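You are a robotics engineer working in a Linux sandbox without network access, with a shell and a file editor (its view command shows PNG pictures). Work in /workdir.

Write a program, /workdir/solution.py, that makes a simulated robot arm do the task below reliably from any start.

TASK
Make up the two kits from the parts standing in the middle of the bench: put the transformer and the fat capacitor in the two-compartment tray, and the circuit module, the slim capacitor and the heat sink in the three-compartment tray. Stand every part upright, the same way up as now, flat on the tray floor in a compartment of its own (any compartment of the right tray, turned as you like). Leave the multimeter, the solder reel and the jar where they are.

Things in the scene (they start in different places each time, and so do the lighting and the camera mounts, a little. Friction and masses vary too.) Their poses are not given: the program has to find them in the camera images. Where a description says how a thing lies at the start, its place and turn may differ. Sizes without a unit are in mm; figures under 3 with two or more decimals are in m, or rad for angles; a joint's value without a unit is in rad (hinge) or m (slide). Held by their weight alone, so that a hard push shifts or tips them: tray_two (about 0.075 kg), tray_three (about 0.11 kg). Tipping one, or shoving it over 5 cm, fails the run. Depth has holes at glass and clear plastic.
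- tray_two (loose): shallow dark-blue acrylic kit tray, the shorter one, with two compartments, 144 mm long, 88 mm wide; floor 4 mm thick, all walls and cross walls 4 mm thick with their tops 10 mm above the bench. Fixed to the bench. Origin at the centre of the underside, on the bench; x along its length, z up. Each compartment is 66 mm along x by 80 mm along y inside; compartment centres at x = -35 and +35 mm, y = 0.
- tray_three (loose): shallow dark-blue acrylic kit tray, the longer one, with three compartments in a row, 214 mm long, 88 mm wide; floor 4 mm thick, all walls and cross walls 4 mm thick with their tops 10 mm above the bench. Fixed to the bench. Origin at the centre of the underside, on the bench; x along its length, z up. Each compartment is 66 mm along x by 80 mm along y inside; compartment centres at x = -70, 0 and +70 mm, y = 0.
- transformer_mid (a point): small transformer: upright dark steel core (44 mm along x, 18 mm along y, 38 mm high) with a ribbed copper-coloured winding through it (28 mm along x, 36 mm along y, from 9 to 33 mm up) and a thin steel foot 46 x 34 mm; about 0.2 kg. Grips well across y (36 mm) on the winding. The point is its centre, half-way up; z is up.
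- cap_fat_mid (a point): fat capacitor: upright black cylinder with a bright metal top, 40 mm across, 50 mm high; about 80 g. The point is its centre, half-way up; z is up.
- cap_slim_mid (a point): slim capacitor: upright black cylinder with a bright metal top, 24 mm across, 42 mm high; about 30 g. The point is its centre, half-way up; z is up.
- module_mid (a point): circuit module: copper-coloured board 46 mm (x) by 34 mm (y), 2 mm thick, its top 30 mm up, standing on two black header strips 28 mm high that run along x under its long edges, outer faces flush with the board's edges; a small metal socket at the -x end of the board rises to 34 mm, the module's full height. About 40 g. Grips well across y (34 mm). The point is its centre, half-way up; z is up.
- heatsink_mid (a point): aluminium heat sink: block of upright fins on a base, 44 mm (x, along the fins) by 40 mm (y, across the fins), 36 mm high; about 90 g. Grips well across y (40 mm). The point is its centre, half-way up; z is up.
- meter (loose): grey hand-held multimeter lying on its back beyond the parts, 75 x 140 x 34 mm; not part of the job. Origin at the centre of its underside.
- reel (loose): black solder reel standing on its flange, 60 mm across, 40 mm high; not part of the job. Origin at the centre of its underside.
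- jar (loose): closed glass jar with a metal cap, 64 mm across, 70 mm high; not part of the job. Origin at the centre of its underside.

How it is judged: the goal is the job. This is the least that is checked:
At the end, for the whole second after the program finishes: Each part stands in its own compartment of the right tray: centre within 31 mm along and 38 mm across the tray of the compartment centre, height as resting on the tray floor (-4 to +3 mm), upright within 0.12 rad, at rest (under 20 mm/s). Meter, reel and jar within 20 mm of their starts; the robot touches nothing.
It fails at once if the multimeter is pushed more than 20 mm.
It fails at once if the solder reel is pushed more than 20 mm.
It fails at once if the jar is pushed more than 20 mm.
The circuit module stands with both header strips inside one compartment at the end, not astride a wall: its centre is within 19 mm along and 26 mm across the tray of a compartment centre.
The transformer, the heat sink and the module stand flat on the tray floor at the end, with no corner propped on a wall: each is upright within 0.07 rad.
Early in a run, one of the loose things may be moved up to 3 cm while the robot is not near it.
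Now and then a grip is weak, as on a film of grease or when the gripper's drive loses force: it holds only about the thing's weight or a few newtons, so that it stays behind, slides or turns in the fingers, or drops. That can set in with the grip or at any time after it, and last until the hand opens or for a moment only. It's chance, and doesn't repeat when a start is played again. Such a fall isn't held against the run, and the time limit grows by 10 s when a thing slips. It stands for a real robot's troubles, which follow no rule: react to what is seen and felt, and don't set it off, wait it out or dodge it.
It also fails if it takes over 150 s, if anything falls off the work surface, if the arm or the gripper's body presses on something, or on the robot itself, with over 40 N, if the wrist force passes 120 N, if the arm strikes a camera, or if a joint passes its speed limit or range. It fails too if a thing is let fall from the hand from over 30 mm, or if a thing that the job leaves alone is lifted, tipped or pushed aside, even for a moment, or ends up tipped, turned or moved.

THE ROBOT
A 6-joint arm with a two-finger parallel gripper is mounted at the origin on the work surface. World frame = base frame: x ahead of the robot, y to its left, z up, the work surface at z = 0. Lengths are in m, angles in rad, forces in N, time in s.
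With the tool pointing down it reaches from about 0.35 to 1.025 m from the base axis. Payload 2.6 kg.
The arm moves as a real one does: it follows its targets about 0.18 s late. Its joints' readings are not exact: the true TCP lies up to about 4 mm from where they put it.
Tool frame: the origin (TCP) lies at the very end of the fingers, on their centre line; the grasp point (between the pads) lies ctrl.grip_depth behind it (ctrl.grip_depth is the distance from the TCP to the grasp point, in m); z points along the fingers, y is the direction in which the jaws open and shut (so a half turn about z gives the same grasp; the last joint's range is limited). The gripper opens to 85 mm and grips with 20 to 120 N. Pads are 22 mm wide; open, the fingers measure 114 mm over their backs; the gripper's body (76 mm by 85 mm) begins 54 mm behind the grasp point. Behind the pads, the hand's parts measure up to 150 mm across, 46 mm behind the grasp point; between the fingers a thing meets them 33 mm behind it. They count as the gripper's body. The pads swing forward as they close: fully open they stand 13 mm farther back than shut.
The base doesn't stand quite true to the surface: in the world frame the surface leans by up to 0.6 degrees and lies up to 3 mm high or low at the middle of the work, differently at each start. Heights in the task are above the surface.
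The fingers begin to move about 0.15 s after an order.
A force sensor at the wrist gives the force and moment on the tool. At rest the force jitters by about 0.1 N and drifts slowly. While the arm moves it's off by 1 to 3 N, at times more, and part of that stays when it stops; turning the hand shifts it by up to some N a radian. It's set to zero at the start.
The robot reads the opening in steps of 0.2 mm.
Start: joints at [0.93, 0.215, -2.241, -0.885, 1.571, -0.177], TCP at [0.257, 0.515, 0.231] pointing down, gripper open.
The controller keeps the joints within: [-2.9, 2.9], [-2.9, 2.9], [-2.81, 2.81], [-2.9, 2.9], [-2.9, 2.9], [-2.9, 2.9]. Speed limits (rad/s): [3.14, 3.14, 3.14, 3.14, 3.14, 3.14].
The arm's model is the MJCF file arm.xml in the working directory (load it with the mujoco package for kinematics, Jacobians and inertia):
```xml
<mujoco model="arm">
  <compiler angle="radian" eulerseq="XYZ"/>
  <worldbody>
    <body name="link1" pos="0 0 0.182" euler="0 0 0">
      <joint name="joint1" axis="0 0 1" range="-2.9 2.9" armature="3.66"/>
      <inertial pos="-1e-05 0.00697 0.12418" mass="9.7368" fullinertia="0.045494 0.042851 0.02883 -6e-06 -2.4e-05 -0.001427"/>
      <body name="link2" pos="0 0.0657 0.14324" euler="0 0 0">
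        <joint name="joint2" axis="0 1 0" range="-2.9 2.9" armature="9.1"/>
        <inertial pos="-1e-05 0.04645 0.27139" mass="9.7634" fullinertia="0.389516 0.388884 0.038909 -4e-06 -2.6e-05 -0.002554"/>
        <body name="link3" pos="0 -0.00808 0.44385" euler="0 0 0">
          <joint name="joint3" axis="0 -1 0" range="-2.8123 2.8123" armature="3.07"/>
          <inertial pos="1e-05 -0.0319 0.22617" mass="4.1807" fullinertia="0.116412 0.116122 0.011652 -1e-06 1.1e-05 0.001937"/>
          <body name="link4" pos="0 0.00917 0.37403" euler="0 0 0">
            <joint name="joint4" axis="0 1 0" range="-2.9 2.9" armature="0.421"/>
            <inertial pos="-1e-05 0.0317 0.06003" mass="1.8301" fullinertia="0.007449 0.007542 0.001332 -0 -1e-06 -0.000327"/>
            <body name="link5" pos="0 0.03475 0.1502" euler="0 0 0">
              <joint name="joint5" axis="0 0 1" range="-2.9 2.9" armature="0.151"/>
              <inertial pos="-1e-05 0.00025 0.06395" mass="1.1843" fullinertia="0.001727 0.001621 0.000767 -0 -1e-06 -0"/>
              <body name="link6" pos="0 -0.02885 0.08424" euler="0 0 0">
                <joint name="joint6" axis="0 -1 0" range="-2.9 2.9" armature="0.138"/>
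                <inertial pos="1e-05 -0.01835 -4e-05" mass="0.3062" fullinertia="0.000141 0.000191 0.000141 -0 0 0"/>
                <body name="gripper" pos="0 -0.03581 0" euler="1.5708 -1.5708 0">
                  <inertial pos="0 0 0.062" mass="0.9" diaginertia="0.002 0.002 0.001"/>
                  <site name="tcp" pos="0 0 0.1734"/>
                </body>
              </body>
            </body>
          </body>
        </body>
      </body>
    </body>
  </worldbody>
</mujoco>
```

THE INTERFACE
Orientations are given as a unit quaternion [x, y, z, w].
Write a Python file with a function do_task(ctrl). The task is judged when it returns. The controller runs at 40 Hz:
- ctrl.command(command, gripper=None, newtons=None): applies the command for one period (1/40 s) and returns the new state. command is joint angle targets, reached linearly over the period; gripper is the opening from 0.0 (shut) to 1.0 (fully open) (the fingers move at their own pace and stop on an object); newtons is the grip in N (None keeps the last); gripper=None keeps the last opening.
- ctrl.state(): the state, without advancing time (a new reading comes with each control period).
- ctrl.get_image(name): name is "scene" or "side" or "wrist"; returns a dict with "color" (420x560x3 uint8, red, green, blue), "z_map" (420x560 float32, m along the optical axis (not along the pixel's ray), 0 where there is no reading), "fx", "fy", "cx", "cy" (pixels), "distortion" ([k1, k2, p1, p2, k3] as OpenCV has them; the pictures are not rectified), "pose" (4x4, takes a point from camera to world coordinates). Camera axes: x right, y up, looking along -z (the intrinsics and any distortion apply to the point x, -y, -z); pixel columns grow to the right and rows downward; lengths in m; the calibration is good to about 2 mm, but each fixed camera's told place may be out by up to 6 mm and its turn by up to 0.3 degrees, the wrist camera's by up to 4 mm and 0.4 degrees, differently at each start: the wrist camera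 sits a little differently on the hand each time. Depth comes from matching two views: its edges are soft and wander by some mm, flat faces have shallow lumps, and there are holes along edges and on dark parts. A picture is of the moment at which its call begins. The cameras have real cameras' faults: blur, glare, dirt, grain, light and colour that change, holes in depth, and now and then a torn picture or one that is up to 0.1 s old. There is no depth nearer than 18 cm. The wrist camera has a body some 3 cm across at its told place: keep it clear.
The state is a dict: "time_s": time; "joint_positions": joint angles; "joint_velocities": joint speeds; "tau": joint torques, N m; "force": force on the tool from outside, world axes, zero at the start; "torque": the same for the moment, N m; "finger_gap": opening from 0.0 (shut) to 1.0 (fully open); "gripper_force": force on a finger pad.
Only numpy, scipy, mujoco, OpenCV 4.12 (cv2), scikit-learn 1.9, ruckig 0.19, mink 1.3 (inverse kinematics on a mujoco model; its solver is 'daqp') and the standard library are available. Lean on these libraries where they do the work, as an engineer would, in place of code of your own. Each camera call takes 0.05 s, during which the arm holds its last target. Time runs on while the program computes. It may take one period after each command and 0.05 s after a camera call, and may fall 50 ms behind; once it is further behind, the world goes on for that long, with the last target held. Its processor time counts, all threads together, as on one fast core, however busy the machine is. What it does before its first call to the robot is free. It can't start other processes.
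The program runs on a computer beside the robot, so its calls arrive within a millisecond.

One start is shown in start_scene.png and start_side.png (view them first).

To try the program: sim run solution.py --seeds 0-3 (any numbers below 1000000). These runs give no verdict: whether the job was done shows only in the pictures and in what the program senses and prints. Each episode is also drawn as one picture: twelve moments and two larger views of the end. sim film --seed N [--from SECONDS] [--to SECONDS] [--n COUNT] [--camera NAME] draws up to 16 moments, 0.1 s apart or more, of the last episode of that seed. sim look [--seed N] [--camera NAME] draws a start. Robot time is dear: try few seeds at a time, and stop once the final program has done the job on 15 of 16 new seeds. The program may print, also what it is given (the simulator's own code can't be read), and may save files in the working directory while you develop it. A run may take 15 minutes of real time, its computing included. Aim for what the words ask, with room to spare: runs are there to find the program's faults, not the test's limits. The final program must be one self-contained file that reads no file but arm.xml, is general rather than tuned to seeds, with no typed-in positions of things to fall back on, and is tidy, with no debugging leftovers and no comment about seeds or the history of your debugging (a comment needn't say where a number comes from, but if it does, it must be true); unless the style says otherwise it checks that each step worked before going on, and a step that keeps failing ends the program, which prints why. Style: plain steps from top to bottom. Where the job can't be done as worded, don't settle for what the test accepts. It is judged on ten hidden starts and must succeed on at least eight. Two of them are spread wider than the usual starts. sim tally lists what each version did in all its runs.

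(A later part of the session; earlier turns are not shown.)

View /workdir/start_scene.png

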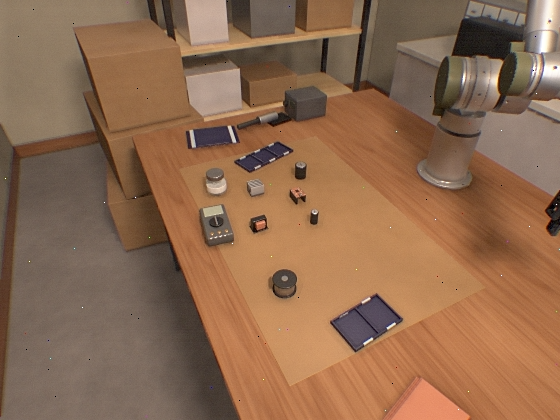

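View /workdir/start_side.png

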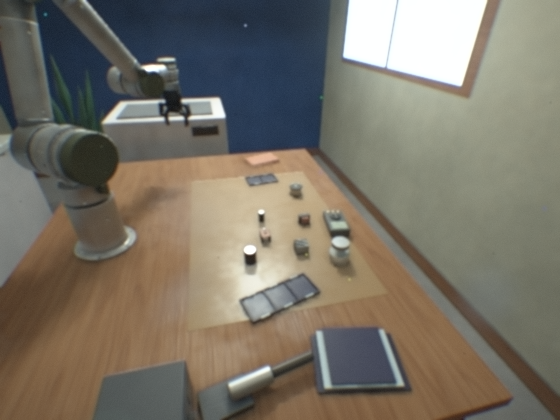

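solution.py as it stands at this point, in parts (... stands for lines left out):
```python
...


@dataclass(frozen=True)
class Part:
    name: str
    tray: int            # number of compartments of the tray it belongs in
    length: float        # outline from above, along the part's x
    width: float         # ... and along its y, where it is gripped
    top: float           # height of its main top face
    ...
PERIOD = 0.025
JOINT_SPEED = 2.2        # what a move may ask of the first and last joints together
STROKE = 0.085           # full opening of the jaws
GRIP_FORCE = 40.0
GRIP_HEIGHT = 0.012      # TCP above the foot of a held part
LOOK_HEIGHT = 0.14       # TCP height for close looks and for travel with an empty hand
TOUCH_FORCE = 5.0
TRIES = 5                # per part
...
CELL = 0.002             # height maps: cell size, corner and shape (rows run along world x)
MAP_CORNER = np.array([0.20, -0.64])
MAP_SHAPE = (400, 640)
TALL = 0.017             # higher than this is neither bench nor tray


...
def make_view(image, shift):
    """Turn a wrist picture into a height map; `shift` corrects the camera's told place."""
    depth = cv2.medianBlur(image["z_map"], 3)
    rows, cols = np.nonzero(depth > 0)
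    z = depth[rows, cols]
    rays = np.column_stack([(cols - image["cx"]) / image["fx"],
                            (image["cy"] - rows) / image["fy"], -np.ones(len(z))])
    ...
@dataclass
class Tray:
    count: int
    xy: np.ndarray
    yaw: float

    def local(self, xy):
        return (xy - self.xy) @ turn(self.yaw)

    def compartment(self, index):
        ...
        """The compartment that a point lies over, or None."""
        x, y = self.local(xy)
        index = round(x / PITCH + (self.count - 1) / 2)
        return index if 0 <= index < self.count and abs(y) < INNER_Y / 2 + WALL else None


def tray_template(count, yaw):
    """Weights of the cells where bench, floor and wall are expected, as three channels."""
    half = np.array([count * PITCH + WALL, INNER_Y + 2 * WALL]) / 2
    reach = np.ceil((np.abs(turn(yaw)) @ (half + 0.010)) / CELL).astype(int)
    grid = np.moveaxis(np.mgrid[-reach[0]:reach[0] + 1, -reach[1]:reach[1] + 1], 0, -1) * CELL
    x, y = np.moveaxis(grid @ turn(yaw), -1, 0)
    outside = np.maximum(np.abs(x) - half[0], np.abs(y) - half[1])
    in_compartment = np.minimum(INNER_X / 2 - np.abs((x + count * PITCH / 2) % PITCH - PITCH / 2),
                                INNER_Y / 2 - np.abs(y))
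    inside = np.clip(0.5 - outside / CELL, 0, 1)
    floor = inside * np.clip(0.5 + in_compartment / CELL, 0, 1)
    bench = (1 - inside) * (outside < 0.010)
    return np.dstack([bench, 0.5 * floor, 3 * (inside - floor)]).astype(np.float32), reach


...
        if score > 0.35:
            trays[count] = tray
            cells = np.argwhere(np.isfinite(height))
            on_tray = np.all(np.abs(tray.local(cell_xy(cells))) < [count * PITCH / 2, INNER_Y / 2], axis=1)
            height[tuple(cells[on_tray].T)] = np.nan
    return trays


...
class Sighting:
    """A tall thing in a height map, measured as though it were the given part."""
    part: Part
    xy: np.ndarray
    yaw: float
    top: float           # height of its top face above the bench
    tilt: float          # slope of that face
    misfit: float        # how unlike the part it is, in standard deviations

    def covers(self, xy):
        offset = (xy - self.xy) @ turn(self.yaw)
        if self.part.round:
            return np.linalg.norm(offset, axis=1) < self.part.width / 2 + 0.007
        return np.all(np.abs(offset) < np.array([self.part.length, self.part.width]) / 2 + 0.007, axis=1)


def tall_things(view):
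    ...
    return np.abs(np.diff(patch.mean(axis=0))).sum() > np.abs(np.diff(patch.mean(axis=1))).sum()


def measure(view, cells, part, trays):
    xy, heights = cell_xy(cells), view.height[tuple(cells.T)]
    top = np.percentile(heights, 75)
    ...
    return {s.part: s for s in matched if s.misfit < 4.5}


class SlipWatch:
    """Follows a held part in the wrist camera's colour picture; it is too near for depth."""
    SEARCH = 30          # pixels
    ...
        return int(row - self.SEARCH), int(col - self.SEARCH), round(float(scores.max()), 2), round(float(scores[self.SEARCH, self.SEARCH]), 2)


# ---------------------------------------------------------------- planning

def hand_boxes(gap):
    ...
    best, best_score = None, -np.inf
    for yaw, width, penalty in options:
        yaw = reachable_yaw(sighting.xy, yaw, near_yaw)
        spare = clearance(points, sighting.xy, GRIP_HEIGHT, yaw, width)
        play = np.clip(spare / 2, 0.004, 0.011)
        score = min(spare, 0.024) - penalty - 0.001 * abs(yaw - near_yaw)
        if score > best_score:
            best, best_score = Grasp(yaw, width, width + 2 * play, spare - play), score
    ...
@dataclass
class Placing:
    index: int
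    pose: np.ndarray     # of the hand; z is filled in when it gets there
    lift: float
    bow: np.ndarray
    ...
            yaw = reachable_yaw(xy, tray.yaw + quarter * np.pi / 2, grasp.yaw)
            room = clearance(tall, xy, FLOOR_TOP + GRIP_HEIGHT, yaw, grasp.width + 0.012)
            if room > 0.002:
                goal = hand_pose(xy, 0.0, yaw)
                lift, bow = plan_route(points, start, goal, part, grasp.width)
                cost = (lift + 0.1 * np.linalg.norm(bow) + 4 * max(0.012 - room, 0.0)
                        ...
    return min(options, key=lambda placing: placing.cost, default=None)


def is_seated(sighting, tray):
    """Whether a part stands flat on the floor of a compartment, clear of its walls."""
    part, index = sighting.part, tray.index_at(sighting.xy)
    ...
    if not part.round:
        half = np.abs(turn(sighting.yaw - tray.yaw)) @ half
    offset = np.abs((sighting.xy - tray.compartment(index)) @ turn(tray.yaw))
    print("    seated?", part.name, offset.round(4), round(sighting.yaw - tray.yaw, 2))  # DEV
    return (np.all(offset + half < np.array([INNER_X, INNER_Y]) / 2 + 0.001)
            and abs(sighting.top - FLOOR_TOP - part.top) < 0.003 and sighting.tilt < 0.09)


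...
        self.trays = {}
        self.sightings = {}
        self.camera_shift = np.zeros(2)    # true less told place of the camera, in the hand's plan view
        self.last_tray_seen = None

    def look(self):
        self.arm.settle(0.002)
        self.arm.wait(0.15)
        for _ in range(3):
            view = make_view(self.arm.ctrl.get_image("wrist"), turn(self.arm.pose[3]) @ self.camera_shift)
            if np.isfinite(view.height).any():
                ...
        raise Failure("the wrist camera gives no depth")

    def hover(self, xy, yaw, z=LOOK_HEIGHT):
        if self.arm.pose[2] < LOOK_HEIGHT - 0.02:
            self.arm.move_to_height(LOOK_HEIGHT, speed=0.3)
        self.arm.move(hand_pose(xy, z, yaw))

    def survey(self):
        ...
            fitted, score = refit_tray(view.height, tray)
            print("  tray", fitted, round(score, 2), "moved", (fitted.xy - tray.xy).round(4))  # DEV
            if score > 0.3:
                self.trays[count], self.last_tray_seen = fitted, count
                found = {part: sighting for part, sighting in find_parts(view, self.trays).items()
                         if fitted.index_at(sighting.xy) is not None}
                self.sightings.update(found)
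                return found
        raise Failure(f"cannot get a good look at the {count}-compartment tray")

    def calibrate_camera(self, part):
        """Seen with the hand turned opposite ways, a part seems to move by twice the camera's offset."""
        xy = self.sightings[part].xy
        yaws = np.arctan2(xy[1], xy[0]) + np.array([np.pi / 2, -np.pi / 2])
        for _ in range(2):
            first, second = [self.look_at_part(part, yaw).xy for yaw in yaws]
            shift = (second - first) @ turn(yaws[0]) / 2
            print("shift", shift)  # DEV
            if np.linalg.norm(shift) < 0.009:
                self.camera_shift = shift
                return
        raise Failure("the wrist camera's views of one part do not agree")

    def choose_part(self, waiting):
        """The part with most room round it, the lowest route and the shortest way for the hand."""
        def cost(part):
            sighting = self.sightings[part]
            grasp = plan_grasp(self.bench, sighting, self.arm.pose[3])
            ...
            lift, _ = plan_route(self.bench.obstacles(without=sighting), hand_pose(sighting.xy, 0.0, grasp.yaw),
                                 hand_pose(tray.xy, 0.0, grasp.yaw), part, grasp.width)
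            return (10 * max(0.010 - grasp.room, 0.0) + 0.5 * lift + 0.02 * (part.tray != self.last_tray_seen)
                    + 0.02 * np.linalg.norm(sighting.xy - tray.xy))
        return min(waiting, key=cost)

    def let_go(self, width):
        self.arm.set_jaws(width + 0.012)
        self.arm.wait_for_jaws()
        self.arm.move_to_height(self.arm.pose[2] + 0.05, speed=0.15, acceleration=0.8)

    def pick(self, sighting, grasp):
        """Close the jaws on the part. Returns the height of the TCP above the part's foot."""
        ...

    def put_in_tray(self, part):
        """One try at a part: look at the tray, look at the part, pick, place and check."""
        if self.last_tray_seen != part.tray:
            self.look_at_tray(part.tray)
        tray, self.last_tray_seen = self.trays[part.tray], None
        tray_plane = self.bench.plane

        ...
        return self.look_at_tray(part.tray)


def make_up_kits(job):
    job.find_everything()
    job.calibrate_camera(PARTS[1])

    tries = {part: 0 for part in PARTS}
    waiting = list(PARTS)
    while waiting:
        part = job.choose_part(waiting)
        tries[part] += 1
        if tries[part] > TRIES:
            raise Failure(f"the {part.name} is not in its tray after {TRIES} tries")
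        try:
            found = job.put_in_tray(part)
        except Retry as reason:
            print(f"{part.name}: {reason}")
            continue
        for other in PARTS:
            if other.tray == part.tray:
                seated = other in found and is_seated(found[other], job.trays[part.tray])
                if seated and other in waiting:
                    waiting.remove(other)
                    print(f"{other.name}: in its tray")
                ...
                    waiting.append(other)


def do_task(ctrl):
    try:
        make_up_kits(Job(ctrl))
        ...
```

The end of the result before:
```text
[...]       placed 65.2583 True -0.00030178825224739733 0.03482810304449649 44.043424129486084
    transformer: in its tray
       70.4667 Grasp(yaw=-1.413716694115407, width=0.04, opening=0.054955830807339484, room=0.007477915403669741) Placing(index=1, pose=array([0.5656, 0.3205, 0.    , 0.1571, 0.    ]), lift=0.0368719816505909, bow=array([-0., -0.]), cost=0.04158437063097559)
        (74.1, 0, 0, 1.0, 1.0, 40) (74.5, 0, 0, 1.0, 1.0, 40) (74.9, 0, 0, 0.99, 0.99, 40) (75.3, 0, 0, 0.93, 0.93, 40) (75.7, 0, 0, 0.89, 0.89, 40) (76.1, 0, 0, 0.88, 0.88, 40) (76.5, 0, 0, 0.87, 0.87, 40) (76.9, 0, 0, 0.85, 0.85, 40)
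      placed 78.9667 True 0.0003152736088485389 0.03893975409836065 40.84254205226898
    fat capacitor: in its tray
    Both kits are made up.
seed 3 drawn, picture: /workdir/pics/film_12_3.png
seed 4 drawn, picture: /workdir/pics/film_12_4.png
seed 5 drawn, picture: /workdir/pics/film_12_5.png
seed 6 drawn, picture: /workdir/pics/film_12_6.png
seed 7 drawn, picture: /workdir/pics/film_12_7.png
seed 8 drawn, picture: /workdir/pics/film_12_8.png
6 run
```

View /workdir/pics/film_12_5.png

```bash
cd /workdir; rm data/r*.pkl; sim film --seed 8 --from 0 --to 30 --n 16 --camera scene
```

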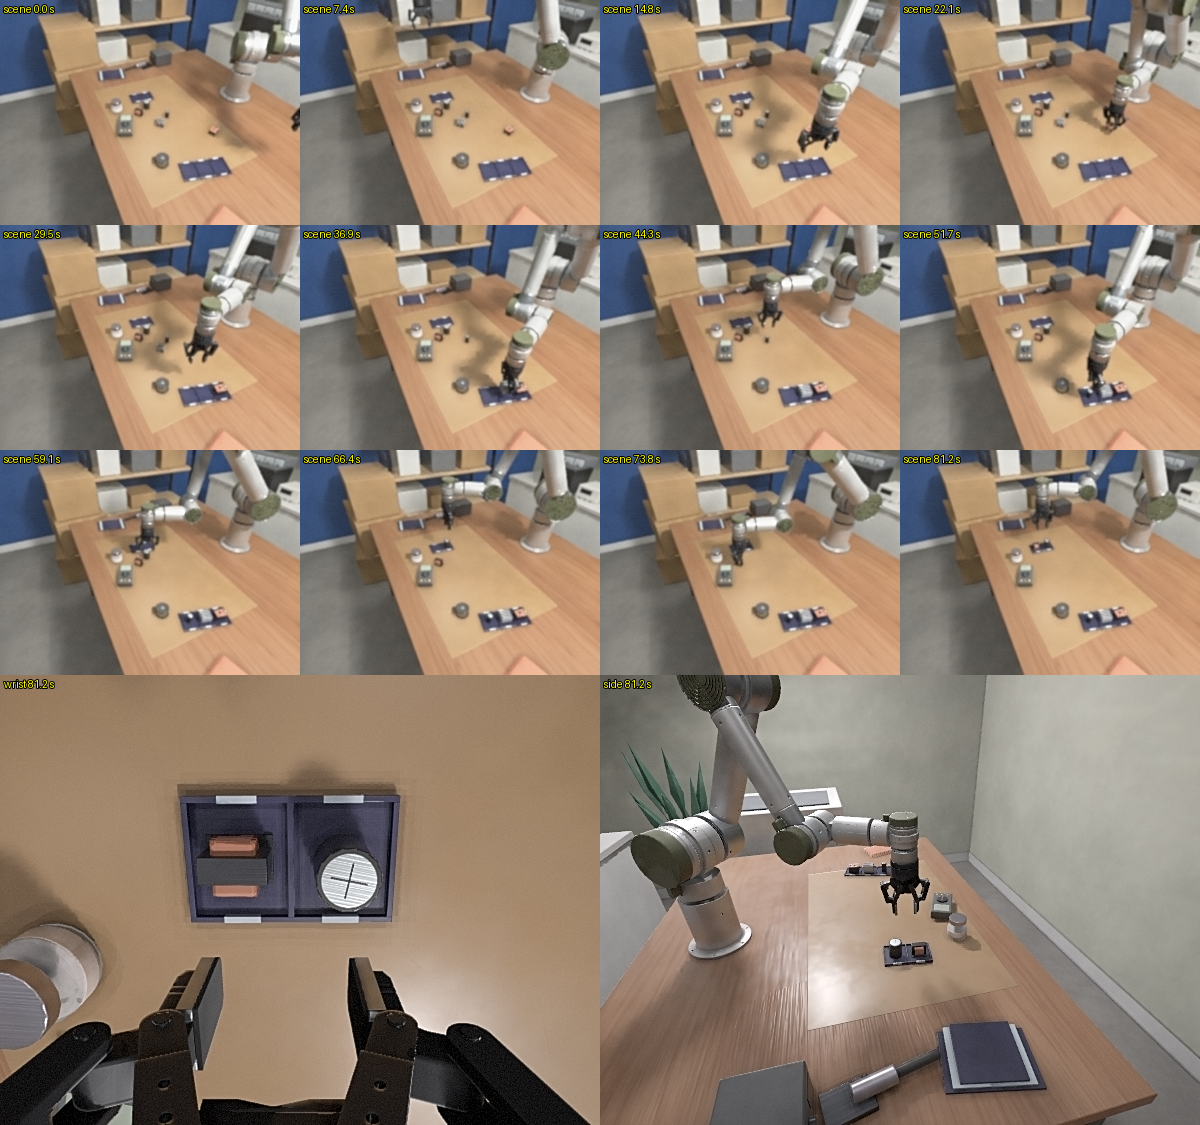

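```text
picture: /workdir/pics/part_0_8.png
```

View /workdir/pics/part_0_8.png

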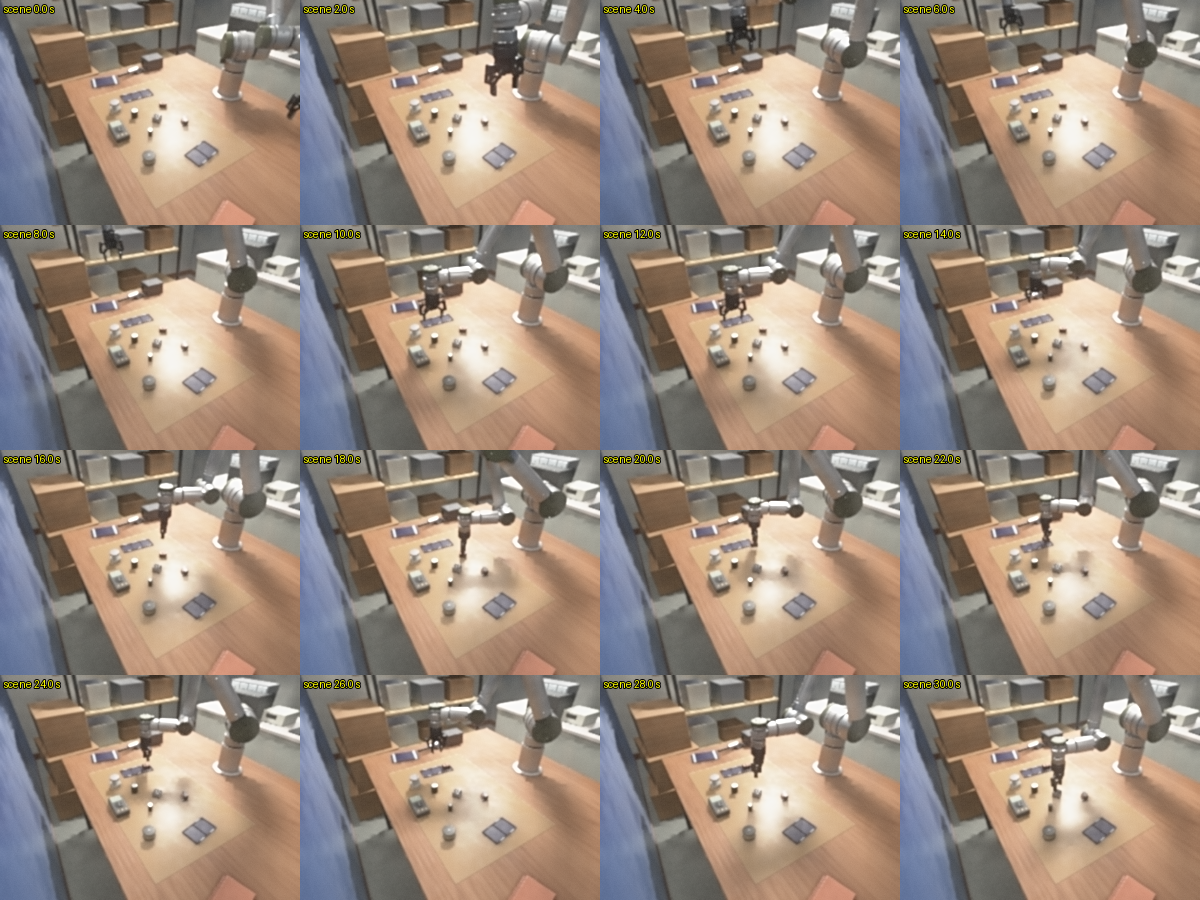

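```bash
cd /workdir; python - <<'E'
s=open('solution.py').read()
def rep(a,b):
    global s
    assert s.count(a)==1,a
    s=s.replace(a,b)
def span(a,b,new):
    global s
    i=s.index(a); j=s.index(b,i); s=s[:i]+new+s[j:]
span("class SlipWatch:","# ---------------------------------------------------------------- planning","")
rep("""    rows, cols = np.nonzero(depth > 0)
""","""    around = np.ones((3, 3), np.uint8)
    nearest, farthest = cv2.erode(np.where(depth > 0, depth, np.float32(9.0)), around), cv2.dilate(depth, around)
    smeared = (depth - nearest > 0.003) & (farthest - depth > 0.003)    # half-way down a soft edge
    rows, cols = np.nonzero((depth > 0) & ~smeared)
""")
rep('''        return index if 0 <= index < self.count and abs(y) < INNER_Y / 2 + WALL else None
''','''        return index if 0 <= index < self.count and abs(y) < INNER_Y / 2 + WALL else None

    def depths(self, xy):
        """How far points lie inside the tray's outline, and inside the nearest compartment."""
        x, y = np.moveaxis(self.local(xy), -1, 0)
        along = (x + self.count * PITCH / 2) % PITCH - PITCH / 2
        return (np.minimum((self.count * PITCH + WALL) / 2 - np.abs(x), INNER_Y / 2 + WALL - np.abs(y)),
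                np.minimum(INNER_X / 2 - np.abs(along), INNER_Y / 2 - np.abs(y)))

    def has_wall_under(self, xy):
        in_tray, in_compartment = self.depths(xy)
        return np.sum((in_tray > 0) & (in_compartment < 0)) > 3
''')
span("    x, y = np.moveaxis(grid @ turn(yaw)","    return np.dstack","""    in_tray, in_compartment = Tray(count, np.zeros(2), yaw).depths(grid)
    inside = np.clip(0.5 + in_tray / CELL, 0, 1)
    floor = inside * np.clip(0.5 + in_compartment / CELL, 0, 1)
    bench = (1 - inside) * (in_tray > -0.010)
""")
span("            on_tray = np.all(","    return trays","""            height[tuple(cells[tray.depths(cell_xy(cells))[0] > 0].T)] = np.nan
""")
span("def measure(view","# ---------------------------------------------------------------- planning",'''def top_face(xy, heights):
    """Which cells belong to a thing's largest upper face, which may slope."""
    slopes = np.mgrid[-0.45:0.46:0.05, -0.45:0.46:0.05].reshape(2, -1).T
    levelled = heights - slopes @ xy.T
    levels = np.percentile(levelled, [65, 78, 90], axis=1)
    support = (np.abs(levelled - levels[..., None]) < 0.001).mean(axis=2) * (1 - np.linalg.norm(slopes, axis=1) / 2)
    level, slope = np.unravel_index(support.argmax(), support.shape)
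    return np.abs(levelled[slope] - levels[level, slope]) < 0.0025


def measure(view, cells, trays):
    """One sighting of a tall thing for each of the parts that it might be."""
    xy, heights = cell_xy(cells), view.height[tuple(cells.T)]
    face = top_face(xy, heights)
    plane = fit_plane(np.column_stack([xy, heights])[face])
    _, _, size = outline(xy)
    centre, yaw, face_size = outline(xy[face | (heights > heights[face].max())])
    top, tilt = plane @ [*centre, 1.0], np.linalg.norm(plane[:2])
    red, green, blue = view.colour[tuple(cells.T)].astype(float).T
    copper = np.mean((red > 1.2 * green) & (red > 1.3 * blue) & (red > 60))
    lowest = FLOOR_TOP if any(tray.index_at(centre) is not None for tray in trays.values()) else 0.0
    highest = WALL_TOP if any(tray.has_wall_under(xy) for tray in trays.values()) else lowest

    sightings = []
    for part in PARTS:
        finned = part.name == "heat sink"
        foot = np.clip(top - part.top, lowest, highest)
        excess = top - foot - part.top
        errors = [excess / (0.005 if finned and excess < 0 else 0.002),    # fins blend with their gaps
                  (size[0] - part.length) / (0.004 + 0.02 * tilt), (size[1] - part.width) / (0.004 + 0.02 * tilt),
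                  (face_size[1] - part.top_width) / 0.005, (copper - part.copper) / 0.25]
        middle = centre + (plane[:2] * part.top / 2 if tilt > 0.1 else 0.0)
        part_yaw = yaw + np.pi / 2 if finned and not stripes_run_along(view, centre, yaw) else yaw
        sightings.append(Sighting(part, middle, part_yaw, foot, tilt, np.linalg.norm(errors)))
        sightings[-1].errors = np.round(errors, 1)  # DEV
    return sightings


def find_parts(view, trays):
    """Match the parts to the tall things in a view, one each; those that fit nothing are left out."""
    table = [measure(view, cells, trays) for cells in tall_things(view)]
    if not table:
        return {}
    things, parts = linear_sum_assignment([[min(s.misfit, WORST_FIT) for s in row] for row in table])
    matched = [table[i][j] for i, j in zip(things, parts)]
    for s in [s for s in matched if 3 < s.misfit < 5.5]: print("   ", s, s.errors)  # DEV
    return {s.part: s for s in matched if s.misfit < WORST_FIT}


''')
rep("    top: float           # height of its top face above the bench\n    tilt: float          # slope of that face","    foot: float          # height of its underside above the bench\n    tilt: float")
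rep("TALL = 0.017 ","WORST_FIT = 4.5          # a thing less like a part than this, in standard deviations, is not that part\nTALL = 0.017 ")
rep("""        if self.part.round:
            return np.linalg.norm(offset, axis=1) < self.part.width / 2 + 0.007
        return np.all(np.abs(offset) < np.array([self.part.length, self.part.width]) / 2 + 0.007, axis=1)
""","""        half = np.array([self.part.length, self.part.width]) / 2 + 0.007 + self.tilt * self.part.top / 2
        if self.part.round:
            return np.linalg.norm(offset, axis=1) < half[0]
        return np.all(np.abs(offset) < half, axis=1)
""")
rep("""        spare = clearance(points, sighting.xy, GRIP_HEIGHT, yaw, width)
        play = np.clip(spare / 2, 0.004, 0.011)
""","""        spare = clearance(points, sighting.xy, sighting.foot + GRIP_HEIGHT, yaw, width)
        play = np.clip(spare / 2, 0.004, 0.011) + max(sighting.tilt - 0.1, 0.0) * part.top / 2
""")
rep("""round(sighting.yaw - tray.yaw, 2))  # DEV""","""round(sighting.yaw - tray.yaw, 2), sighting)  # DEV""")
rep("""            and abs(sighting.top - FLOOR_TOP - part.top) < 0.003 and sighting.tilt < 0.09)""","""            and sighting.foot < FLOOR_TOP + 0.002 and sighting.tilt < 0.07)""")
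rep("""class Part:
    name: str
""","""class Part:
    def __repr__(self): return self.name  # DEV
    name: str
""")
span("    def let_go(self, width):","def make_up_kits",'''    def let_go(self):
        self.arm.set_jaws(self.arm.gap() + 0.013)
        self.arm.wait_for_jaws()
        self.arm.move_to_height(self.arm.pose[2] + 0.04, speed=0.15, acceleration=0.8)

    def set_down(self, rest):
        """Lower a held part until it touches or the TCP is just past the height `rest`; let go."""
        if self.arm.pose[2] > rest + 0.012 and self.arm.lower(rest + 0.010, speed=0.07):
            self.arm.move_to_height(self.arm.pose[2] + 0.002)    # feel for it again, slowly
            self.arm.wait(0.3)
        touched = self.arm.lower(rest - 0.002, speed=0.02)
        print("  placed", self.arm.state["time_s"], touched, round(self.arm.tcp()[2, 3] - rest, 4), round(self.arm.gap(), 4), round(self.arm.state["gripper_force"]))  # DEV
        self.let_go()

    def pick(self, sighting, grasp):
        """Close the jaws on a part. Returns the height of the TCP above the part's underside."""
        arm, foot_z = self.arm, self.bench.bench_z(sighting.xy) + sighting.foot
        arm.set_jaws(grasp.opening)
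        if abs(grasp.yaw - arm.pose[3]) > 0.3:
            self.hover(sighting.xy, grasp.yaw)
        arm.move(hand_pose(sighting.xy, foot_z + sighting.part.top + 0.022, grasp.yaw), speed=0.3, acceleration=0.8)
        arm.settle()
        if arm.lower(foot_z + GRIP_HEIGHT, speed=0.07 if grasp.room > 0.009 else 0.035):
            raise Retry("the fingers met something on the way down")
        arm.set_jaws(0.0)
        arm.wait_for_jaws()
        print("  gripped", arm.state["time_s"], round(arm.gap(), 4), round(arm.state["gripper_force"]))  # DEV
        if abs(arm.gap() - grasp.width) > 0.005 + sighting.tilt * sighting.part.top:
            self.let_go()
            raise Retry("the jaws did not close to the part's width")
        if arm.state["gripper_force"] < WEAK_GRIP * GRIP_FORCE:
            self.let_go()
            raise Retry("the grip is weak")
        self.bench.erase(sighting)
        return arm.tcp()[2, 3] - foot_z

    def carry(self, sighting, grasp, placing, hold_height):
        """Take a held part over its compartment. If the grip fails, stand it on the first free spot."""
        arm, part, points = self.arm, sighting.part, self.bench.obstacles()
        start_z, weakened = arm.pose[2], False

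        def grip_failed():
            nonlocal weakened
            if not weakened and arm.state["gripper_force"] < WEAK_GRIP * GRIP_FORCE: print("  weak", arm.state["time_s"], arm.state["gripper_force"])  # DEV
            weakened = weakened or arm.state["gripper_force"] < WEAK_GRIP * GRIP_FORCE
            return weakened

        def hand_empty():
            return arm.gap() < 0.6 * grasp.width

        def must_stop():
            return grip_failed() and (hand_empty() or is_free_spot(points, arm.pose, part, grasp.width))

        goal = placing.pose + [0.0, 0.0, hold_height + placing.lift, 0.0, 0.0]
        lifted = arm.move_to_height(self.bench.bench_z(sighting.xy) + hold_height + placing.lift,
                                    speed=0.12, acceleration=0.6, stop=grip_failed)
        arm.settle(0.003)
        if not lifted or grip_failed():
            rest = start_z
        elif arm.move(goal, speed=0.22, acceleration=0.6, bow=placing.bow, stop=must_stop):
            arm.settle()
            rest = None
        else:
            sighting.xy = arm.tcp()[:2, 3]
            arm.settle(0.004)
            rest = self.bench.bench_z(arm.pose[:2]) + hold_height

        if hand_empty():
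            raise Retry("it slipped out of the fingers")
        if rest is not None:
            sighting.xy = arm.pose[:2]
            self.set_down(rest)
            raise Retry("the grip weakened, so it was set down")

    def put_in_tray(self, part):
        """One try at a part: look at the tray and the part, pick, carry, set down and look again."""
        if self.last_tray_seen != part.tray:
            self.look_at_tray(part.tray)
        grasp = plan_grasp(self.bench, self.sightings[part], self.arm.pose[3])
        sighting = self.look_at_part(part, grasp.yaw)
        tray = self.trays[part.tray]
        if self.last_tray_seen is None or tray.depths(sighting.xy)[0] > -0.03 and self.tries[part] > 1:
            tray = self.look_at_tray(part.tray)    # a part that fell here may have shifted it
            sighting = self.look_at_part(part, grasp.yaw)

        grasp = plan_grasp(self.bench, sighting, self.arm.pose[3])
        if grasp.room < 0.0:
            raise Retry("no room for the fingers")
        placing = plan_placing(self.bench, sighting, grasp, tray)
        print("  ", self.arm.state["time_s"], sighting, round(grasp.room, 4), grasp.width, placing and (placing.index, round(placing.lift, 3), placing.bow))  # DEV
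        if placing is None:
            raise Retry("no compartment is free and within reach of the fingers")

        hold_height = self.pick(sighting, grasp)
        self.carry(sighting, grasp, placing, hold_height)
        sighting.xy = placing.pose[:2]
        self.set_down(placing.pose[2] + FLOOR_TOP + hold_height)
        self.look_at_tray(part.tray)


''')
rep("""        if self.last_tray_seen is None or tray.depths(sighting.xy)[0] > -0.03 and self.tries[part] > 1:
            tray = self.look_at_tray(part.tray)    # a part that fell here may have shifted it
            sighting = self.look_at_part(part, grasp.yaw)
""","")
rep("""        if self.last_tray_seen != part.tray:
            self.look_at_tray(part.tray)
        grasp =""","""        if self.last_tray_seen != part.tray:
            self.look_at_tray(part.tray)
        grasp =""")
span("def make_up_kits","def do_task",'''def make_up_kits(job):
    job.find_everything()
    job.calibrate_camera(PARTS[1])

    tries = {part: 0 for part in PARTS}
    while len(job.seated) < len(PARTS):
        part = job.choose_part(tries)
        if tries[part] == TRIES:
            raise Failure(f"the {part.name} is not in its tray after {TRIES} tries")
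        tries[part] += 1
        try:
            job.put_in_tray(part)
        except Retry as reason:
            print(f"{part.name}: {reason}")
            job.look_again_if_near_tray(part)
        if part in job.seated:
            print(f"{part.name}: in its tray")


''')
span("                self.trays[count], self.last_tray_seen = fitted","        raise Failure(f\"cannot get a good look at the {count}",'''                break
''')
rep('''                break
        raise Failure(f"cannot get a good look at the {count}-compartment tray")
''','''                break
        else:
            raise Failure(f"cannot get a good look at the {count}-compartment tray")
        fitted.plane = view.plane
        self.trays[count], self.last_tray_seen = fitted, count
        self.seated = {part for part in self.seated if part.tray != count}
        for part, sighting in find_parts(view, self.trays).items():
            if fitted.index_at(sighting.xy) is not None:
                self.sightings[part] = sighting
                if part.tray == count and is_seated(sighting, fitted):
                    self.seated.add(part)

    def look_again_if_near_tray(self, part):
        """A part that fell at a tray may have landed in it, shifted it or upset what it holds."""
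        for count, tray in list(self.trays.items()):
            if tray.depths(self.sightings[part].xy)[0] > -0.025:
                self.look_at_tray(count)
''')
rep("""    xy: np.ndarray
    yaw: float

    def local""","""    xy: np.ndarray
    yaw: float
    plane: np.ndarray = None    # of the bench round it, from the last close look

    def local""")
rep("        self.last_tray_seen = None\n","        self.seated = set()\n        self.last_tray_seen = None\n")
rep("def choose_part(self, waiting):","def choose_part(self, tries):")
rep("""                    + 0.02 * np.linalg.norm(sighting.xy - tray.xy))
        return min(waiting, key=cost)""","""                    + 0.02 * np.linalg.norm(sighting.xy - tray.xy) + 0.05 * max(tries[part] - 2, 0))
        return min((part for part in PARTS if part not in self.seated), key=cost)""")
rep("goal = hand_pose(xy, 0.0, yaw)","goal = hand_pose(xy, tray.plane @ [*xy, 1.0], yaw)")
rep("# of the hand; z is filled in when it gets there","# of the hand, with the bench's height as z")
rep("def is_seated(",'''def is_free_spot(points, pose, part, width):
    """Whether a held part can be stood on the bare bench under the hand, and let go."""
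    points = points[np.abs(points[:, :2] - pose[:2]).max(axis=1) < 0.10]
    return (box_distances(points, pose[:2], pose[3], (part.length / 2, width / 2)).min(initial=1.0) > 0.005
            and clearance(points, pose[:2], GRIP_HEIGHT, pose[3], width + 0.013) > 0.005)


def is_seated(''')
rep("GRIP_FORCE = 40.0\n","GRIP_FORCE = 40.0\nWEAK_GRIP = 0.82         # a pad force under this share of the order means that the grip is failing\n")
rep("""        if self.arm.pose[2] < LOOK_HEIGHT - 0.02:
            self.arm.move_to_height(LOOK_HEIGHT, speed=0.3)
""","""        if self.arm.pose[2] < LOOK_HEIGHT - 0.02:
            self.arm.move_to_height(LOOK_HEIGHT, speed=0.3, acceleration=0.9)
""")
rep("""        self.arm.wait_for_jaws()
        self.arm.move_to_height(self.arm.pose[2] + 0.04, speed=0.15, acceleration=0.8)
""","""        self.arm.wait_for_jaws()
        self.arm.move_to_height(self.arm.pose[2] + 0.035, speed=0.12, acceleration=0.6)
""")
rep("""        self.arm.settle(0.002)
        self.arm.wait(0.15)
""","""        self.arm.set_jaws(0.6 * STROKE)
        self.arm.settle(0.002)
        self.arm.wait(0.15)
""") if 0 else None
open('solution.py','w').write(s)
E
cat solution.py wrap.txt > dev.py; sim run dev.py --seeds 3,7,9,10 > o.txt; cat > f.sh <<'E'
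grep -v -e 'tray Tray.*moved \[ *-\?0.\(00[0-4]\)\? \+-\?0.\(00[0-4]\)\? *\]' -e drawn $1 | sed -E 's/Sighting//; s/array//g; s/([0-9]\.[0-9]{4})[0-9]+/\1/g' | cut -c1-230
E
sh f.sh o.txt
```

```text
seed 3: ran (80.3 s, 2.27 s of it while the program computed)
  peaks (forces smoothed over 0.04 s; joint_speed as a share of its limit): {'wrist_N': 10.74, 'joint_speed': 0.7}
  printed:
    tray 3 Tray(count=3, xy=([0.443, 0.313]), yaw=-0.2094, plane=None) 0.7664
    tray 2 Tray(count=2, xy=([ 0.451, -0.387]), yaw=0.0436, plane=None) 0.7503
        (part=slim capacitor, xy=([0.6446, 0.0824]), yaw=0.5759, foot=0.0, tilt=0.0257, misfit=4.9201) [-2.3  3.1 -2.  -1.5  1.8]
    shift [-0.0005 -0.0006]
        (part=slim capacitor, xy=([0.4964, 0.2144]), yaw=-0.1221, foot=0.0, tilt=0.0757, misfit=4.0110) [-0.1 -0.4 -2.7 -3.   0. ]
       14.975 (part=slim capacitor, xy=([0.497, 0.209]), yaw=-0.2443, foot=0.0, tilt=0.0135, misfit=1.6713) 0.019 0.024 (0, 0.028, ([-0., -0.]))
      gripped 17.6 0.0227 41
      placed 21.275 True 0.0001 0.0227 42
        seated? slim capacitor [0.0006 0.0035] -0.38 (part=slim capacitor, xy=([0.38  , 0.3294]), yaw=-0.5934, foot=0.004, tilt=0.0447, misfit=1.3840)
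    slim capacitor: in its tray
       26.4583 (part=circuit module, xy=([0.481, 0.046]), yaw=0.7853, foot=0.0, tilt=0.0148, misfit=0.8938) 0.019 0.034 (1, 0.028, ([-0., -0.]))
      gripped 29.0583 0.0329 44
      placed 33.1583 True -0.0001 0.0329 45
        seated? slim capacitor [0.0021 0.0013] 0.22 (part=slim capacitor, xy=([0.381, 0.329]), yaw=0.0, foot=0.004, tilt=0.0111, misfit=1.5631)
        seated? circuit module [0.0006 0.0009] 0.01 (part=circuit module, xy=([0.4474, 0.312 ]), yaw=-0.2094, foot=0.004, tilt=0.0108, misfit=0.8565)
    circuit module: in its tray
       38.7417 (part=heat sink, xy=([ 0.466 , -0.2132]), yaw=-1.5707, foot=0.0, tilt=0.0042, misfit=1.1661) 0.019 0.04 (2, 0.028, ([-0.,  0.]))
      gripped 41.5167 0.0392 42
      placed 46.6417 True -0.0011 0.0392 38
        seated? slim capacitor [0.0012 0.0033] -0.03 (part=slim capacitor, xy=([0.3805, 0.3291]), yaw=-0.2443, foot=0.004, tilt=0.0441, misfit=1.4672)
        seated? circuit module [0.0001 0.0006] 0.01 (part=circuit module, xy=([0.447 , 0.3116]), yaw=-0.2094, foot=0.004, tilt=0.0101, misfit=0.9684)
        seated? heat sink [0.0009 0.0018] -0.03 (part=heat sink, xy=([0.5166, 0.2974]), yaw=-0.2443, foot=0.004, tilt=0.0063, misfit=0.5799)
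    heat sink: in its tray
       55.0 (part=fat capacitor, xy=([ 0.5899, -0.0185]), yaw=1.4137, foot=0.0, tilt=0.0017, misfit=2.2730) 0.019 0.04 (0, 0.028, ([ 0., -0.]))
      gripped 57.8083 0.0389 42
      weak 60.5333 20.4136
      placed 61.8333 True 0.0074 0.0387 46
    fat capacitor: the grip weakened, so it was set down
        seated? fat capacitor [0.007  0.0097] -0.97 (part=fat capacitor, xy=([ 0.4266, -0.3805]), yaw=-0.9250, foot=0.004, tilt=0.0071, misfit=2.2523)
    fat capacitor: in its tray
       67.875 (part=transformer, xy=([0.6529, 0.0894]), yaw=0.6108, foot=0.0, tilt=0.0106, misfit=1.6667) 0.019 0.036 (1, 0.028, ([ 0., -0.]))
      gripped 70.525 0.0351 42
      placed 75.4 True 0.0006 0.0351 42
        seated? fat capacitor [0.0065 0.0103] -0.04 (part=fat capacitor, xy=([ 0.4261, -0.38  ]), yaw=0.0, foot=0.004, tilt=0.0063, misfit=2.3134)
        seated? transformer [0.     0.0005] -0.04 (part=transformer, xy=([ 0.49 , -0.388]), yaw=0.0, foot=0.004, tilt=0.0043, misfit=1.5333)
    transformer: in its tray
    Both kits are made up.
    data/r4b1986.pkl
seed 7: ran (91.42 s, 2.72 s of it while the program computed)
  peaks (forces smoothed over 0.04 s; joint_speed as a share of its limit): {'wrist_N': 10.54, 'joint_speed': 0.7}
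  printed:
    tray 3 Tray(count=3, xy=([0.499, 0.421]), yaw=0.1832, plane=None) 0.7594
    tray 2 Tray(count=2, xy=([ 0.425, -0.285]), yaw=-0.1658, plane=None) 0.7728
        (part=fat capacitor, xy=([ 0.472, -0.185]), yaw=-1.5707, foot=0.0, tilt=0.0096, misfit=3.2854) [-0.  -1.6 -2.1 -2.   0. ]
    shift [-0.0001 -0.0011]
       14.4667 (part=fat capacitor, xy=([ 0.4732, -0.1831]), yaw=-1.2915, foot=0.0, tilt=0.0072, misfit=2.2118) 0.019 0.04 (0, 0.028, ([ 0., -0.]))
      gripped 17.2167 0.0389 41
      placed 20.8167 True 0.0001 0.0389 42
        seated? fat capacitor [0.0034 0.0007] -0.11 (part=fat capacitor, xy=([ 0.396 , -0.2791]), yaw=-0.2792, foot=0.004, tilt=0.0143, misfit=2.3654)
    fat capacitor: in its tray
       25.875 (part=transformer, xy=([ 0.5282, -0.0796]), yaw=1.0297, foot=0.0, tilt=0.0083, misfit=1.4796) 0.019 0.036 (1, 0.028, ([ 0., -0.]))
      gripped 28.55 0.0351 42
      placed 32.275 True 0.0002 0.0348 46
        seated? fat capacitor [0.0013 0.0011] 0.17 (part=fat capacitor, xy=([ 0.396, -0.278]), yaw=0.0, foot=0.004, tilt=0.0028, misfit=2.4086)
        seated? transformer [0.0026 0.0004] 0.03 (part=transformer, xy=([ 0.461 , -0.2903]), yaw=-0.1396, foot=0.004, tilt=0.0124, misfit=1.4044)
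    transformer: in its tray
        (part=slim capacitor, xy=([0.7457, 0.0082]), yaw=0.3141, foot=0.0, tilt=0.0823, misfit=4.3120) [-4.2  0.5 -0.1 -0.6  0. ]
       40.0833 (part=circuit module, xy=([0.694, 0.12 ]), yaw=-0.5585, foot=0.0, tilt=0.0091, misfit=0.9628) 0.0154 0.034 (0, 0.028, ([-0.0594, -0.0536]))
      gripped 42.7833 0.0329 43
      placed 47.8583 True -0.0002 0.0329 43
        seated? circuit module [0.0023 0.0017] 0.04 (part=circuit module, xy=([0.4342, 0.4123]), yaw=0.2268, foot=0.004, tilt=0.0063, misfit=1.4741)
    circuit module: in its tray
       53.2833 (part=slim capacitor, xy=([ 0.433, -0.007]), yaw=-1.2566, foot=0.0, tilt=0.0134, misfit=1.7681) 0.019 0.024 (1, 0.028, ([-0.,  0.]))
      gripped 56.175 0.0227 41
      weak 56.3 31.7281
      placed 56.725 False -0.0014 0.0239 1
    slim capacitor: the grip weakened, so it was set down
       59.075 (part=slim capacitor, xy=([ 0.4331, -0.0073]), yaw=-1.3613, foot=0.0, tilt=0.0088, misfit=1.6224) 0.019 0.024 (1, 0.028, ([-0.,  0.]))
      gripped 61.95 0.0227 41
      weak 62.075 31.7322
      placed 62.5 False -0.0013 0.0237 6
    slim capacitor: the grip weakened, so it was set down
       64.8583 (part=slim capacitor, xy=([ 0.4328, -0.0069]), yaw=-0.2443, foot=0.0, tilt=0.0135, misfit=1.6632) 0.019 0.024 (1, 0.028, ([-0.,  0.]))
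      gripped 67.7417 0.0227 41
      placed 72.4917 True -0.0003 0.0227 41
        seated? circuit module [0.0023 0.0021] 0.06 (part=circuit module, xy=([0.4341, 0.4108]), yaw=0.2443, foot=0.004, tilt=0.0014, misfit=1.0207)
        seated? slim capacitor [0.0022 0.002 ] -0.5 (part=slim capacitor, xy=([0.5028, 0.4234]), yaw=-0.3141, foot=0.004, tilt=0.0285, misfit=1.5089)
    slim capacitor: in its tray
       78.1833 (part=heat sink, xy=([ 0.6905, -0.1215]), yaw=0.7853, foot=0.0, tilt=0.0043, misfit=0.5204) 0.0135 0.04 (2, 0.028, ([-0.0391, -0.0085]))
      gripped 81.0667 0.0389 43
      placed 86.5917 True 0.0005 0.0389 43
        seated? circuit module [0.0021 0.0016] 0.06 (part=circuit module, xy=([0.4339, 0.4122]), yaw=0.2443, foot=0.004, tilt=0.0065, misfit=1.4132)
        seated? slim capacitor [0.0021 0.0006] -0.97 (part=slim capacitor, xy=([0.503, 0.424]), yaw=-0.7853, foot=0.004, tilt=0.0178, misfit=1.7546)
        seated? heat sink [0.0008 0.0013] 0.03 (part=heat sink, xy=([0.5709, 0.4347]), yaw=0.2094, foot=0.004, tilt=0.0094, misfit=0.6354)
    heat sink: in its tray
    Both kits are made up.
    data/r1f1bd7.pkl
seed 9: ran (97.62 s, 2.87 s of it while the program computed)
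  peaks (forces smoothed over 0.04 s; joint_speed as a share of its limit): {'wrist_N': 7.37, 'joint_speed': 0.7}
  printed:
    tray 3 Tray(count=3, xy=([0.535, 0.385]), yaw=0.2443, plane=None) 0.7605
    tray 2 Tray(count=2, xy=([ 0.571, -0.357]), yaw=0.1570, plane=None) 0.7522
        (part=transformer, xy=([0.804, 0.044]), yaw=-1.5707, foot=0.0, tilt=0.0812, misfit=3.8461) [-2.3  0.7 -2.7  0.8 -1. ]
    shift [-0.0009  0.0017]
        (part=transformer, xy=([ 0.7187, -0.2656]), yaw=1.5184, foot=0.0, tilt=0.0042, misfit=3.1997) [ 0.9 -0.2 -2.2  1.7 -1.2]
        (part=circuit module, xy=([ 0.6123, -0.158 ]), yaw=0.0698, foot=0.0, tilt=0.0040, misfit=3.0145) [ 0.1 -3.  -0.4 -0.3  0.2]
       16.1083 (part=transformer, xy=([ 0.523, -0.138]), yaw=0.0, foot=0.0, tilt=0.0135, misfit=1.7678) 0.019 0.036 (0, 0.028, ([0., 0.]))
      gripped 18.8583 0.0353 41
      placed 22.5333 True -0.0004 0.0353 41
        seated? transformer [0.0007 0.0004] 0.07 (part=transformer, xy=([ 0.5371, -0.364 ]), yaw=0.2268, foot=0.004, tilt=0.0010, misfit=1.3302)
    transformer: in its tray
       30.8917 (part=heat sink, xy=([0.4119, 0.187 ]), yaw=0.9599, foot=0.0, tilt=0.0098, misfit=0.7699) 0.019 0.04 (0, 0.028, ([-0.,  0.]))
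      gripped 33.7083 0.0392 42
      placed 37.4083 True -0.0007 0.0392 42
        seated? heat sink [0.0011 0.0014] 0.03 (part=heat sink, xy=([0.4658, 0.3677]), yaw=0.2792, foot=0.004, tilt=0.0057, misfit=0.5251)
    heat sink: in its tray
        (part=transformer, xy=([ 0.713, -0.261]), yaw=-1.5707, foot=0.0, tilt=0.0073, misfit=4.5779) [ 0.9  1.9 -3.9  0.4 -1.2]
       43.4333 (part=circuit module, xy=([ 0.617, -0.157]), yaw=0.0, foot=0.0, tilt=0.0088, misfit=0.8363) 0.019 0.034 (1, 0.028, ([-0., -0.]))
      gripped 46.125 0.0329 43
      placed 51.25 True -0.0 0.0329 44
        seated? heat sink [0.001  0.0012] 0.03 (part=heat sink, xy=([0.4658, 0.3675]), yaw=0.2792, foot=0.004, tilt=0.0018, misfit=0.6086)
        seated? circuit module [0.0032 0.0006] -0.02 (part=circuit module, xy=([0.5359, 0.3844]), yaw=0.2268, foot=0.004, tilt=0.0037, misfit=1.3602)
    circuit module: in its tray
       56.7917 (part=slim capacitor, xy=([ 0.6838, -0.0325]), yaw=-0.5934, foot=0.0, tilt=0.0131, misfit=1.4959) 0.019 0.024 (2, 0.056, ([-0.0786, -0.0151]))
      gripped 59.4917 0.0227 41
      weak 59.6167 15.2993
      placed 60.0417 False -0.0016 0.0239 1
    slim capacitor: the grip weakened, so it was set down
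       62.3667 (part=slim capacitor, xy=([ 0.6852, -0.0326]), yaw=-1.2566, foot=0.0, tilt=0.0190, misfit=1.6085) 0.019 0.024 (2, 0.056, ([-0.0785, -0.0153]))
      gripped 65.175 0.0227 41
      weak 65.325 31.8184
      placed 65.925 False -0.0015 0.0237 5
    slim capacitor: the grip weakened, so it was set down
       68.2 (part=slim capacitor, xy=([ 0.6869, -0.033 ]), yaw=-1.5707, foot=0.0, tilt=0.0099, misfit=1.6086) 0.019 0.024 (2, 0.052, ([-0.1275, -0.0253]))
      gripped 71.0083 0.0227 41
      placed 77.3583 True 0.0005 0.0227 42
        seated? heat sink [0.0011 0.0013] 0.07 (part=heat sink, xy=([0.4658, 0.3676]), yaw=0.3141, foot=0.004, tilt=0.0036, misfit=0.7088)
        seated? circuit module [0.0032 0.0005] -0.0 (part=circuit module, xy=([0.536 , 0.3843]), yaw=0.2443, foot=0.004, tilt=0.0032, misfit=1.5427)
        seated? slim capacitor [0.0008 0.0005] -0.72 (part=slim capacitor, xy=([0.6018, 0.3997]), yaw=-0.4712, foot=0.004, tilt=0.0211, misfit=1.5478)
    slim capacitor: in its tray
        seated? transformer [0.0009 0.0003] 0.07 (part=transformer, xy=([ 0.5373, -0.364 ]), yaw=0.2268, foot=0.004, tilt=0.0097, misfit=1.7393)
        (part=transformer, xy=([0.8043, 0.0426]), yaw=1.4660, foot=0.0, tilt=0.0984, misfit=4.3100) [-2.3  1.5 -3.1 -0.2 -1.2]
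       85.2 (part=fat capacitor, xy=([0.6534, 0.1016]), yaw=-1.3264, foot=0.0, tilt=0.0117, misfit=2.2170) 0.019 0.04 (1, 0.028, ([ 0., -0.]))
      gripped 87.95 0.0389 40
      placed 92.625 True 0.0002 0.0389 41
        seated? transformer [0.0012 0.0005] 0.05 (part=transformer, xy=([ 0.5375, -0.3638]), yaw=0.2094, foot=0.004, tilt=0.0269, misfit=1.6294)
        seated? fat capacitor [0.0011 0.0005] -0.63 (part=fat capacitor, xy=([ 0.6066, -0.3528]), yaw=-0.4712, foot=0.004, tilt=0.0040, misfit=2.2643)
    fat capacitor: in its tray
    Both kits are made up.
    data/r46c584.pkl
seed 10: ran (85.83 s, 2.2 s of it while the program computed)
  peaks (forces smoothed over 0.04 s; joint_speed as a share of its limit): {'wrist_N': 10.17, 'joint_speed': 0.7}
  printed:
    tray 3 Tray(count=3, xy=([ 0.425, -0.309]), yaw=0.1919, plane=None) 0.7600
    tray 2 Tray(count=2, xy=([0.513, 0.249]), yaw=-0.2094, plane=None) 0.7724
    shift [ 0.002  -0.0033]
      tray Tray(count=2, xy=([0.519, 0.251]), yaw=-0.2181, plane=None) 0.78 moved [0.006 0.002]
        (part=transformer, xy=([0.6691, 0.2436]), yaw=1.1519, foot=0.0, tilt=0.3646, misfit=4.3567) [ 0.6 -2.  -2.5 -2.9 -0.2]
       15.9583 (part=fat capacitor, xy=([ 0.518, -0.048]), yaw=0.0, foot=0.0, tilt=0.0063, misfit=2.1348) 0.0107 0.04 (0, 0.028, ([-0., -0.]))
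      gripped 18.9 0.0389 40
      placed 23.0 True -0.0002 0.0389 41
        seated? fat capacitor [0.0014 0.0013] -0.57 (part=fat capacitor, xy=([0.4865, 0.2595]), yaw=-0.7853, foot=0.004, tilt=0.0091, misfit=2.1913)
    fat capacitor: in its tray
      tray Tray(count=3, xy=([ 0.431, -0.309]), yaw=0.1919, plane=None) 0.77 moved [0.006 0.   ]
       30.2583 (part=heat sink, xy=([ 0.5588, -0.0947]), yaw=-0.4014, foot=0.0, tilt=0.0096, misfit=0.7400) 0.019 0.04 (0, 0.028, ([ 0., -0.]))
      gripped 32.8167 0.0392 43
      placed 36.8417 True 0.0003 0.0392 44
        seated? heat sink [0.0006 0.0017] -0.03 (part=heat sink, xy=([ 0.3627, -0.3212]), yaw=0.1745, foot=0.004, tilt=0.0033, misfit=0.4217)
    heat sink: in its tray
       42.15 (part=slim capacitor, xy=([0.6615, 0.0049]), yaw=-1.3264, foot=0.0, tilt=0.0097, misfit=1.6694) 0.019 0.024 (1, 0.028, ([ 0., -0.]))
      gripped 44.7417 0.0227 41
      placed 49.1917 True 0.0003 0.0227 41
        seated? heat sink [0.0006 0.0016] 0.01 (part=heat sink, xy=([ 0.3627, -0.3212]), yaw=0.2094, foot=0.004, tilt=0.0121, misfit=0.5514)
        seated? slim capacitor [0.0003 0.0003] -0.39 (part=slim capacitor, xy=([ 0.4313, -0.3087]), yaw=-0.1919, foot=0.004, tilt=0.0155, misfit=1.6413)
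    slim capacitor: in its tray
       54.375 (part=circuit module, xy=([ 0.6743, -0.1486]), yaw=0.9773, foot=0.0, tilt=0.0070, misfit=0.7198) 0.0044 0.034 (2, 0.028, ([ 0., -0.]))
      gripped 57.15 0.0331 43
      weak 57.325 30.6370
      placed 58.4 False -0.0014 0.0334 26
    circuit module: the grip weakened, so it was set down
       60.675 (part=circuit module, xy=([ 0.6735, -0.1486]), yaw=0.9773, foot=0.0, tilt=0.0018, misfit=0.6867) 0.0046 0.034 (2, 0.028, ([ 0., -0.]))
      gripped 63.75 0.0329 42
      placed 67.4 True 0.0002 0.0329 42
        seated? heat sink [0.0005 0.0011] -0.0 (part=heat sink, xy=([ 0.3626, -0.3212]), yaw=0.1919, foot=0.004, tilt=0.0113, misfit=0.5240)
        seated? slim capacitor [0.001  0.0002] -0.98 (part=slim capacitor, xy=([ 0.432, -0.309]), yaw=-0.7853, foot=0.004, tilt=0.0166, misfit=1.8341)
        seated? circuit module [0.0003 0.0011] 0.02 (part=circuit module, xy=([ 0.4992, -0.2946]), yaw=0.2094, foot=0.004, tilt=0.0037, misfit=1.4779)
    circuit module: in its tray
        seated? fat capacitor [0.0008 0.0016] -1.35 (part=fat capacitor, xy=([0.486, 0.26 ]), yaw=-1.5707, foot=0.004, tilt=0.0055, misfit=2.3880)
       74.575 (part=transformer, xy=([0.582, 0.018]), yaw=-1.5707, foot=0.0, tilt=0.0078, misfit=1.5773) 0.019 0.036 (1, 0.028, ([-0., -0.]))
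      gripped 77.275 0.036 41
      placed 81.0 True -0.0001 0.036 41
        seated? fat capacitor [0.001  0.0008] -1.35 (part=fat capacitor, xy=([0.486 , 0.2591]), yaw=-1.5707, foot=0.004, tilt=0.0049, misfit=2.1718)
        seated? transformer [0.0015 0.0003] 0.06 (part=transformer, xy=([0.5547, 0.2434]), yaw=-0.1570, foot=0.004, tilt=0.0069, misfit=1.4434)
    transformer: in its tray
    Both kits are made up.
    data/r0fd030.pkl
4 run
```

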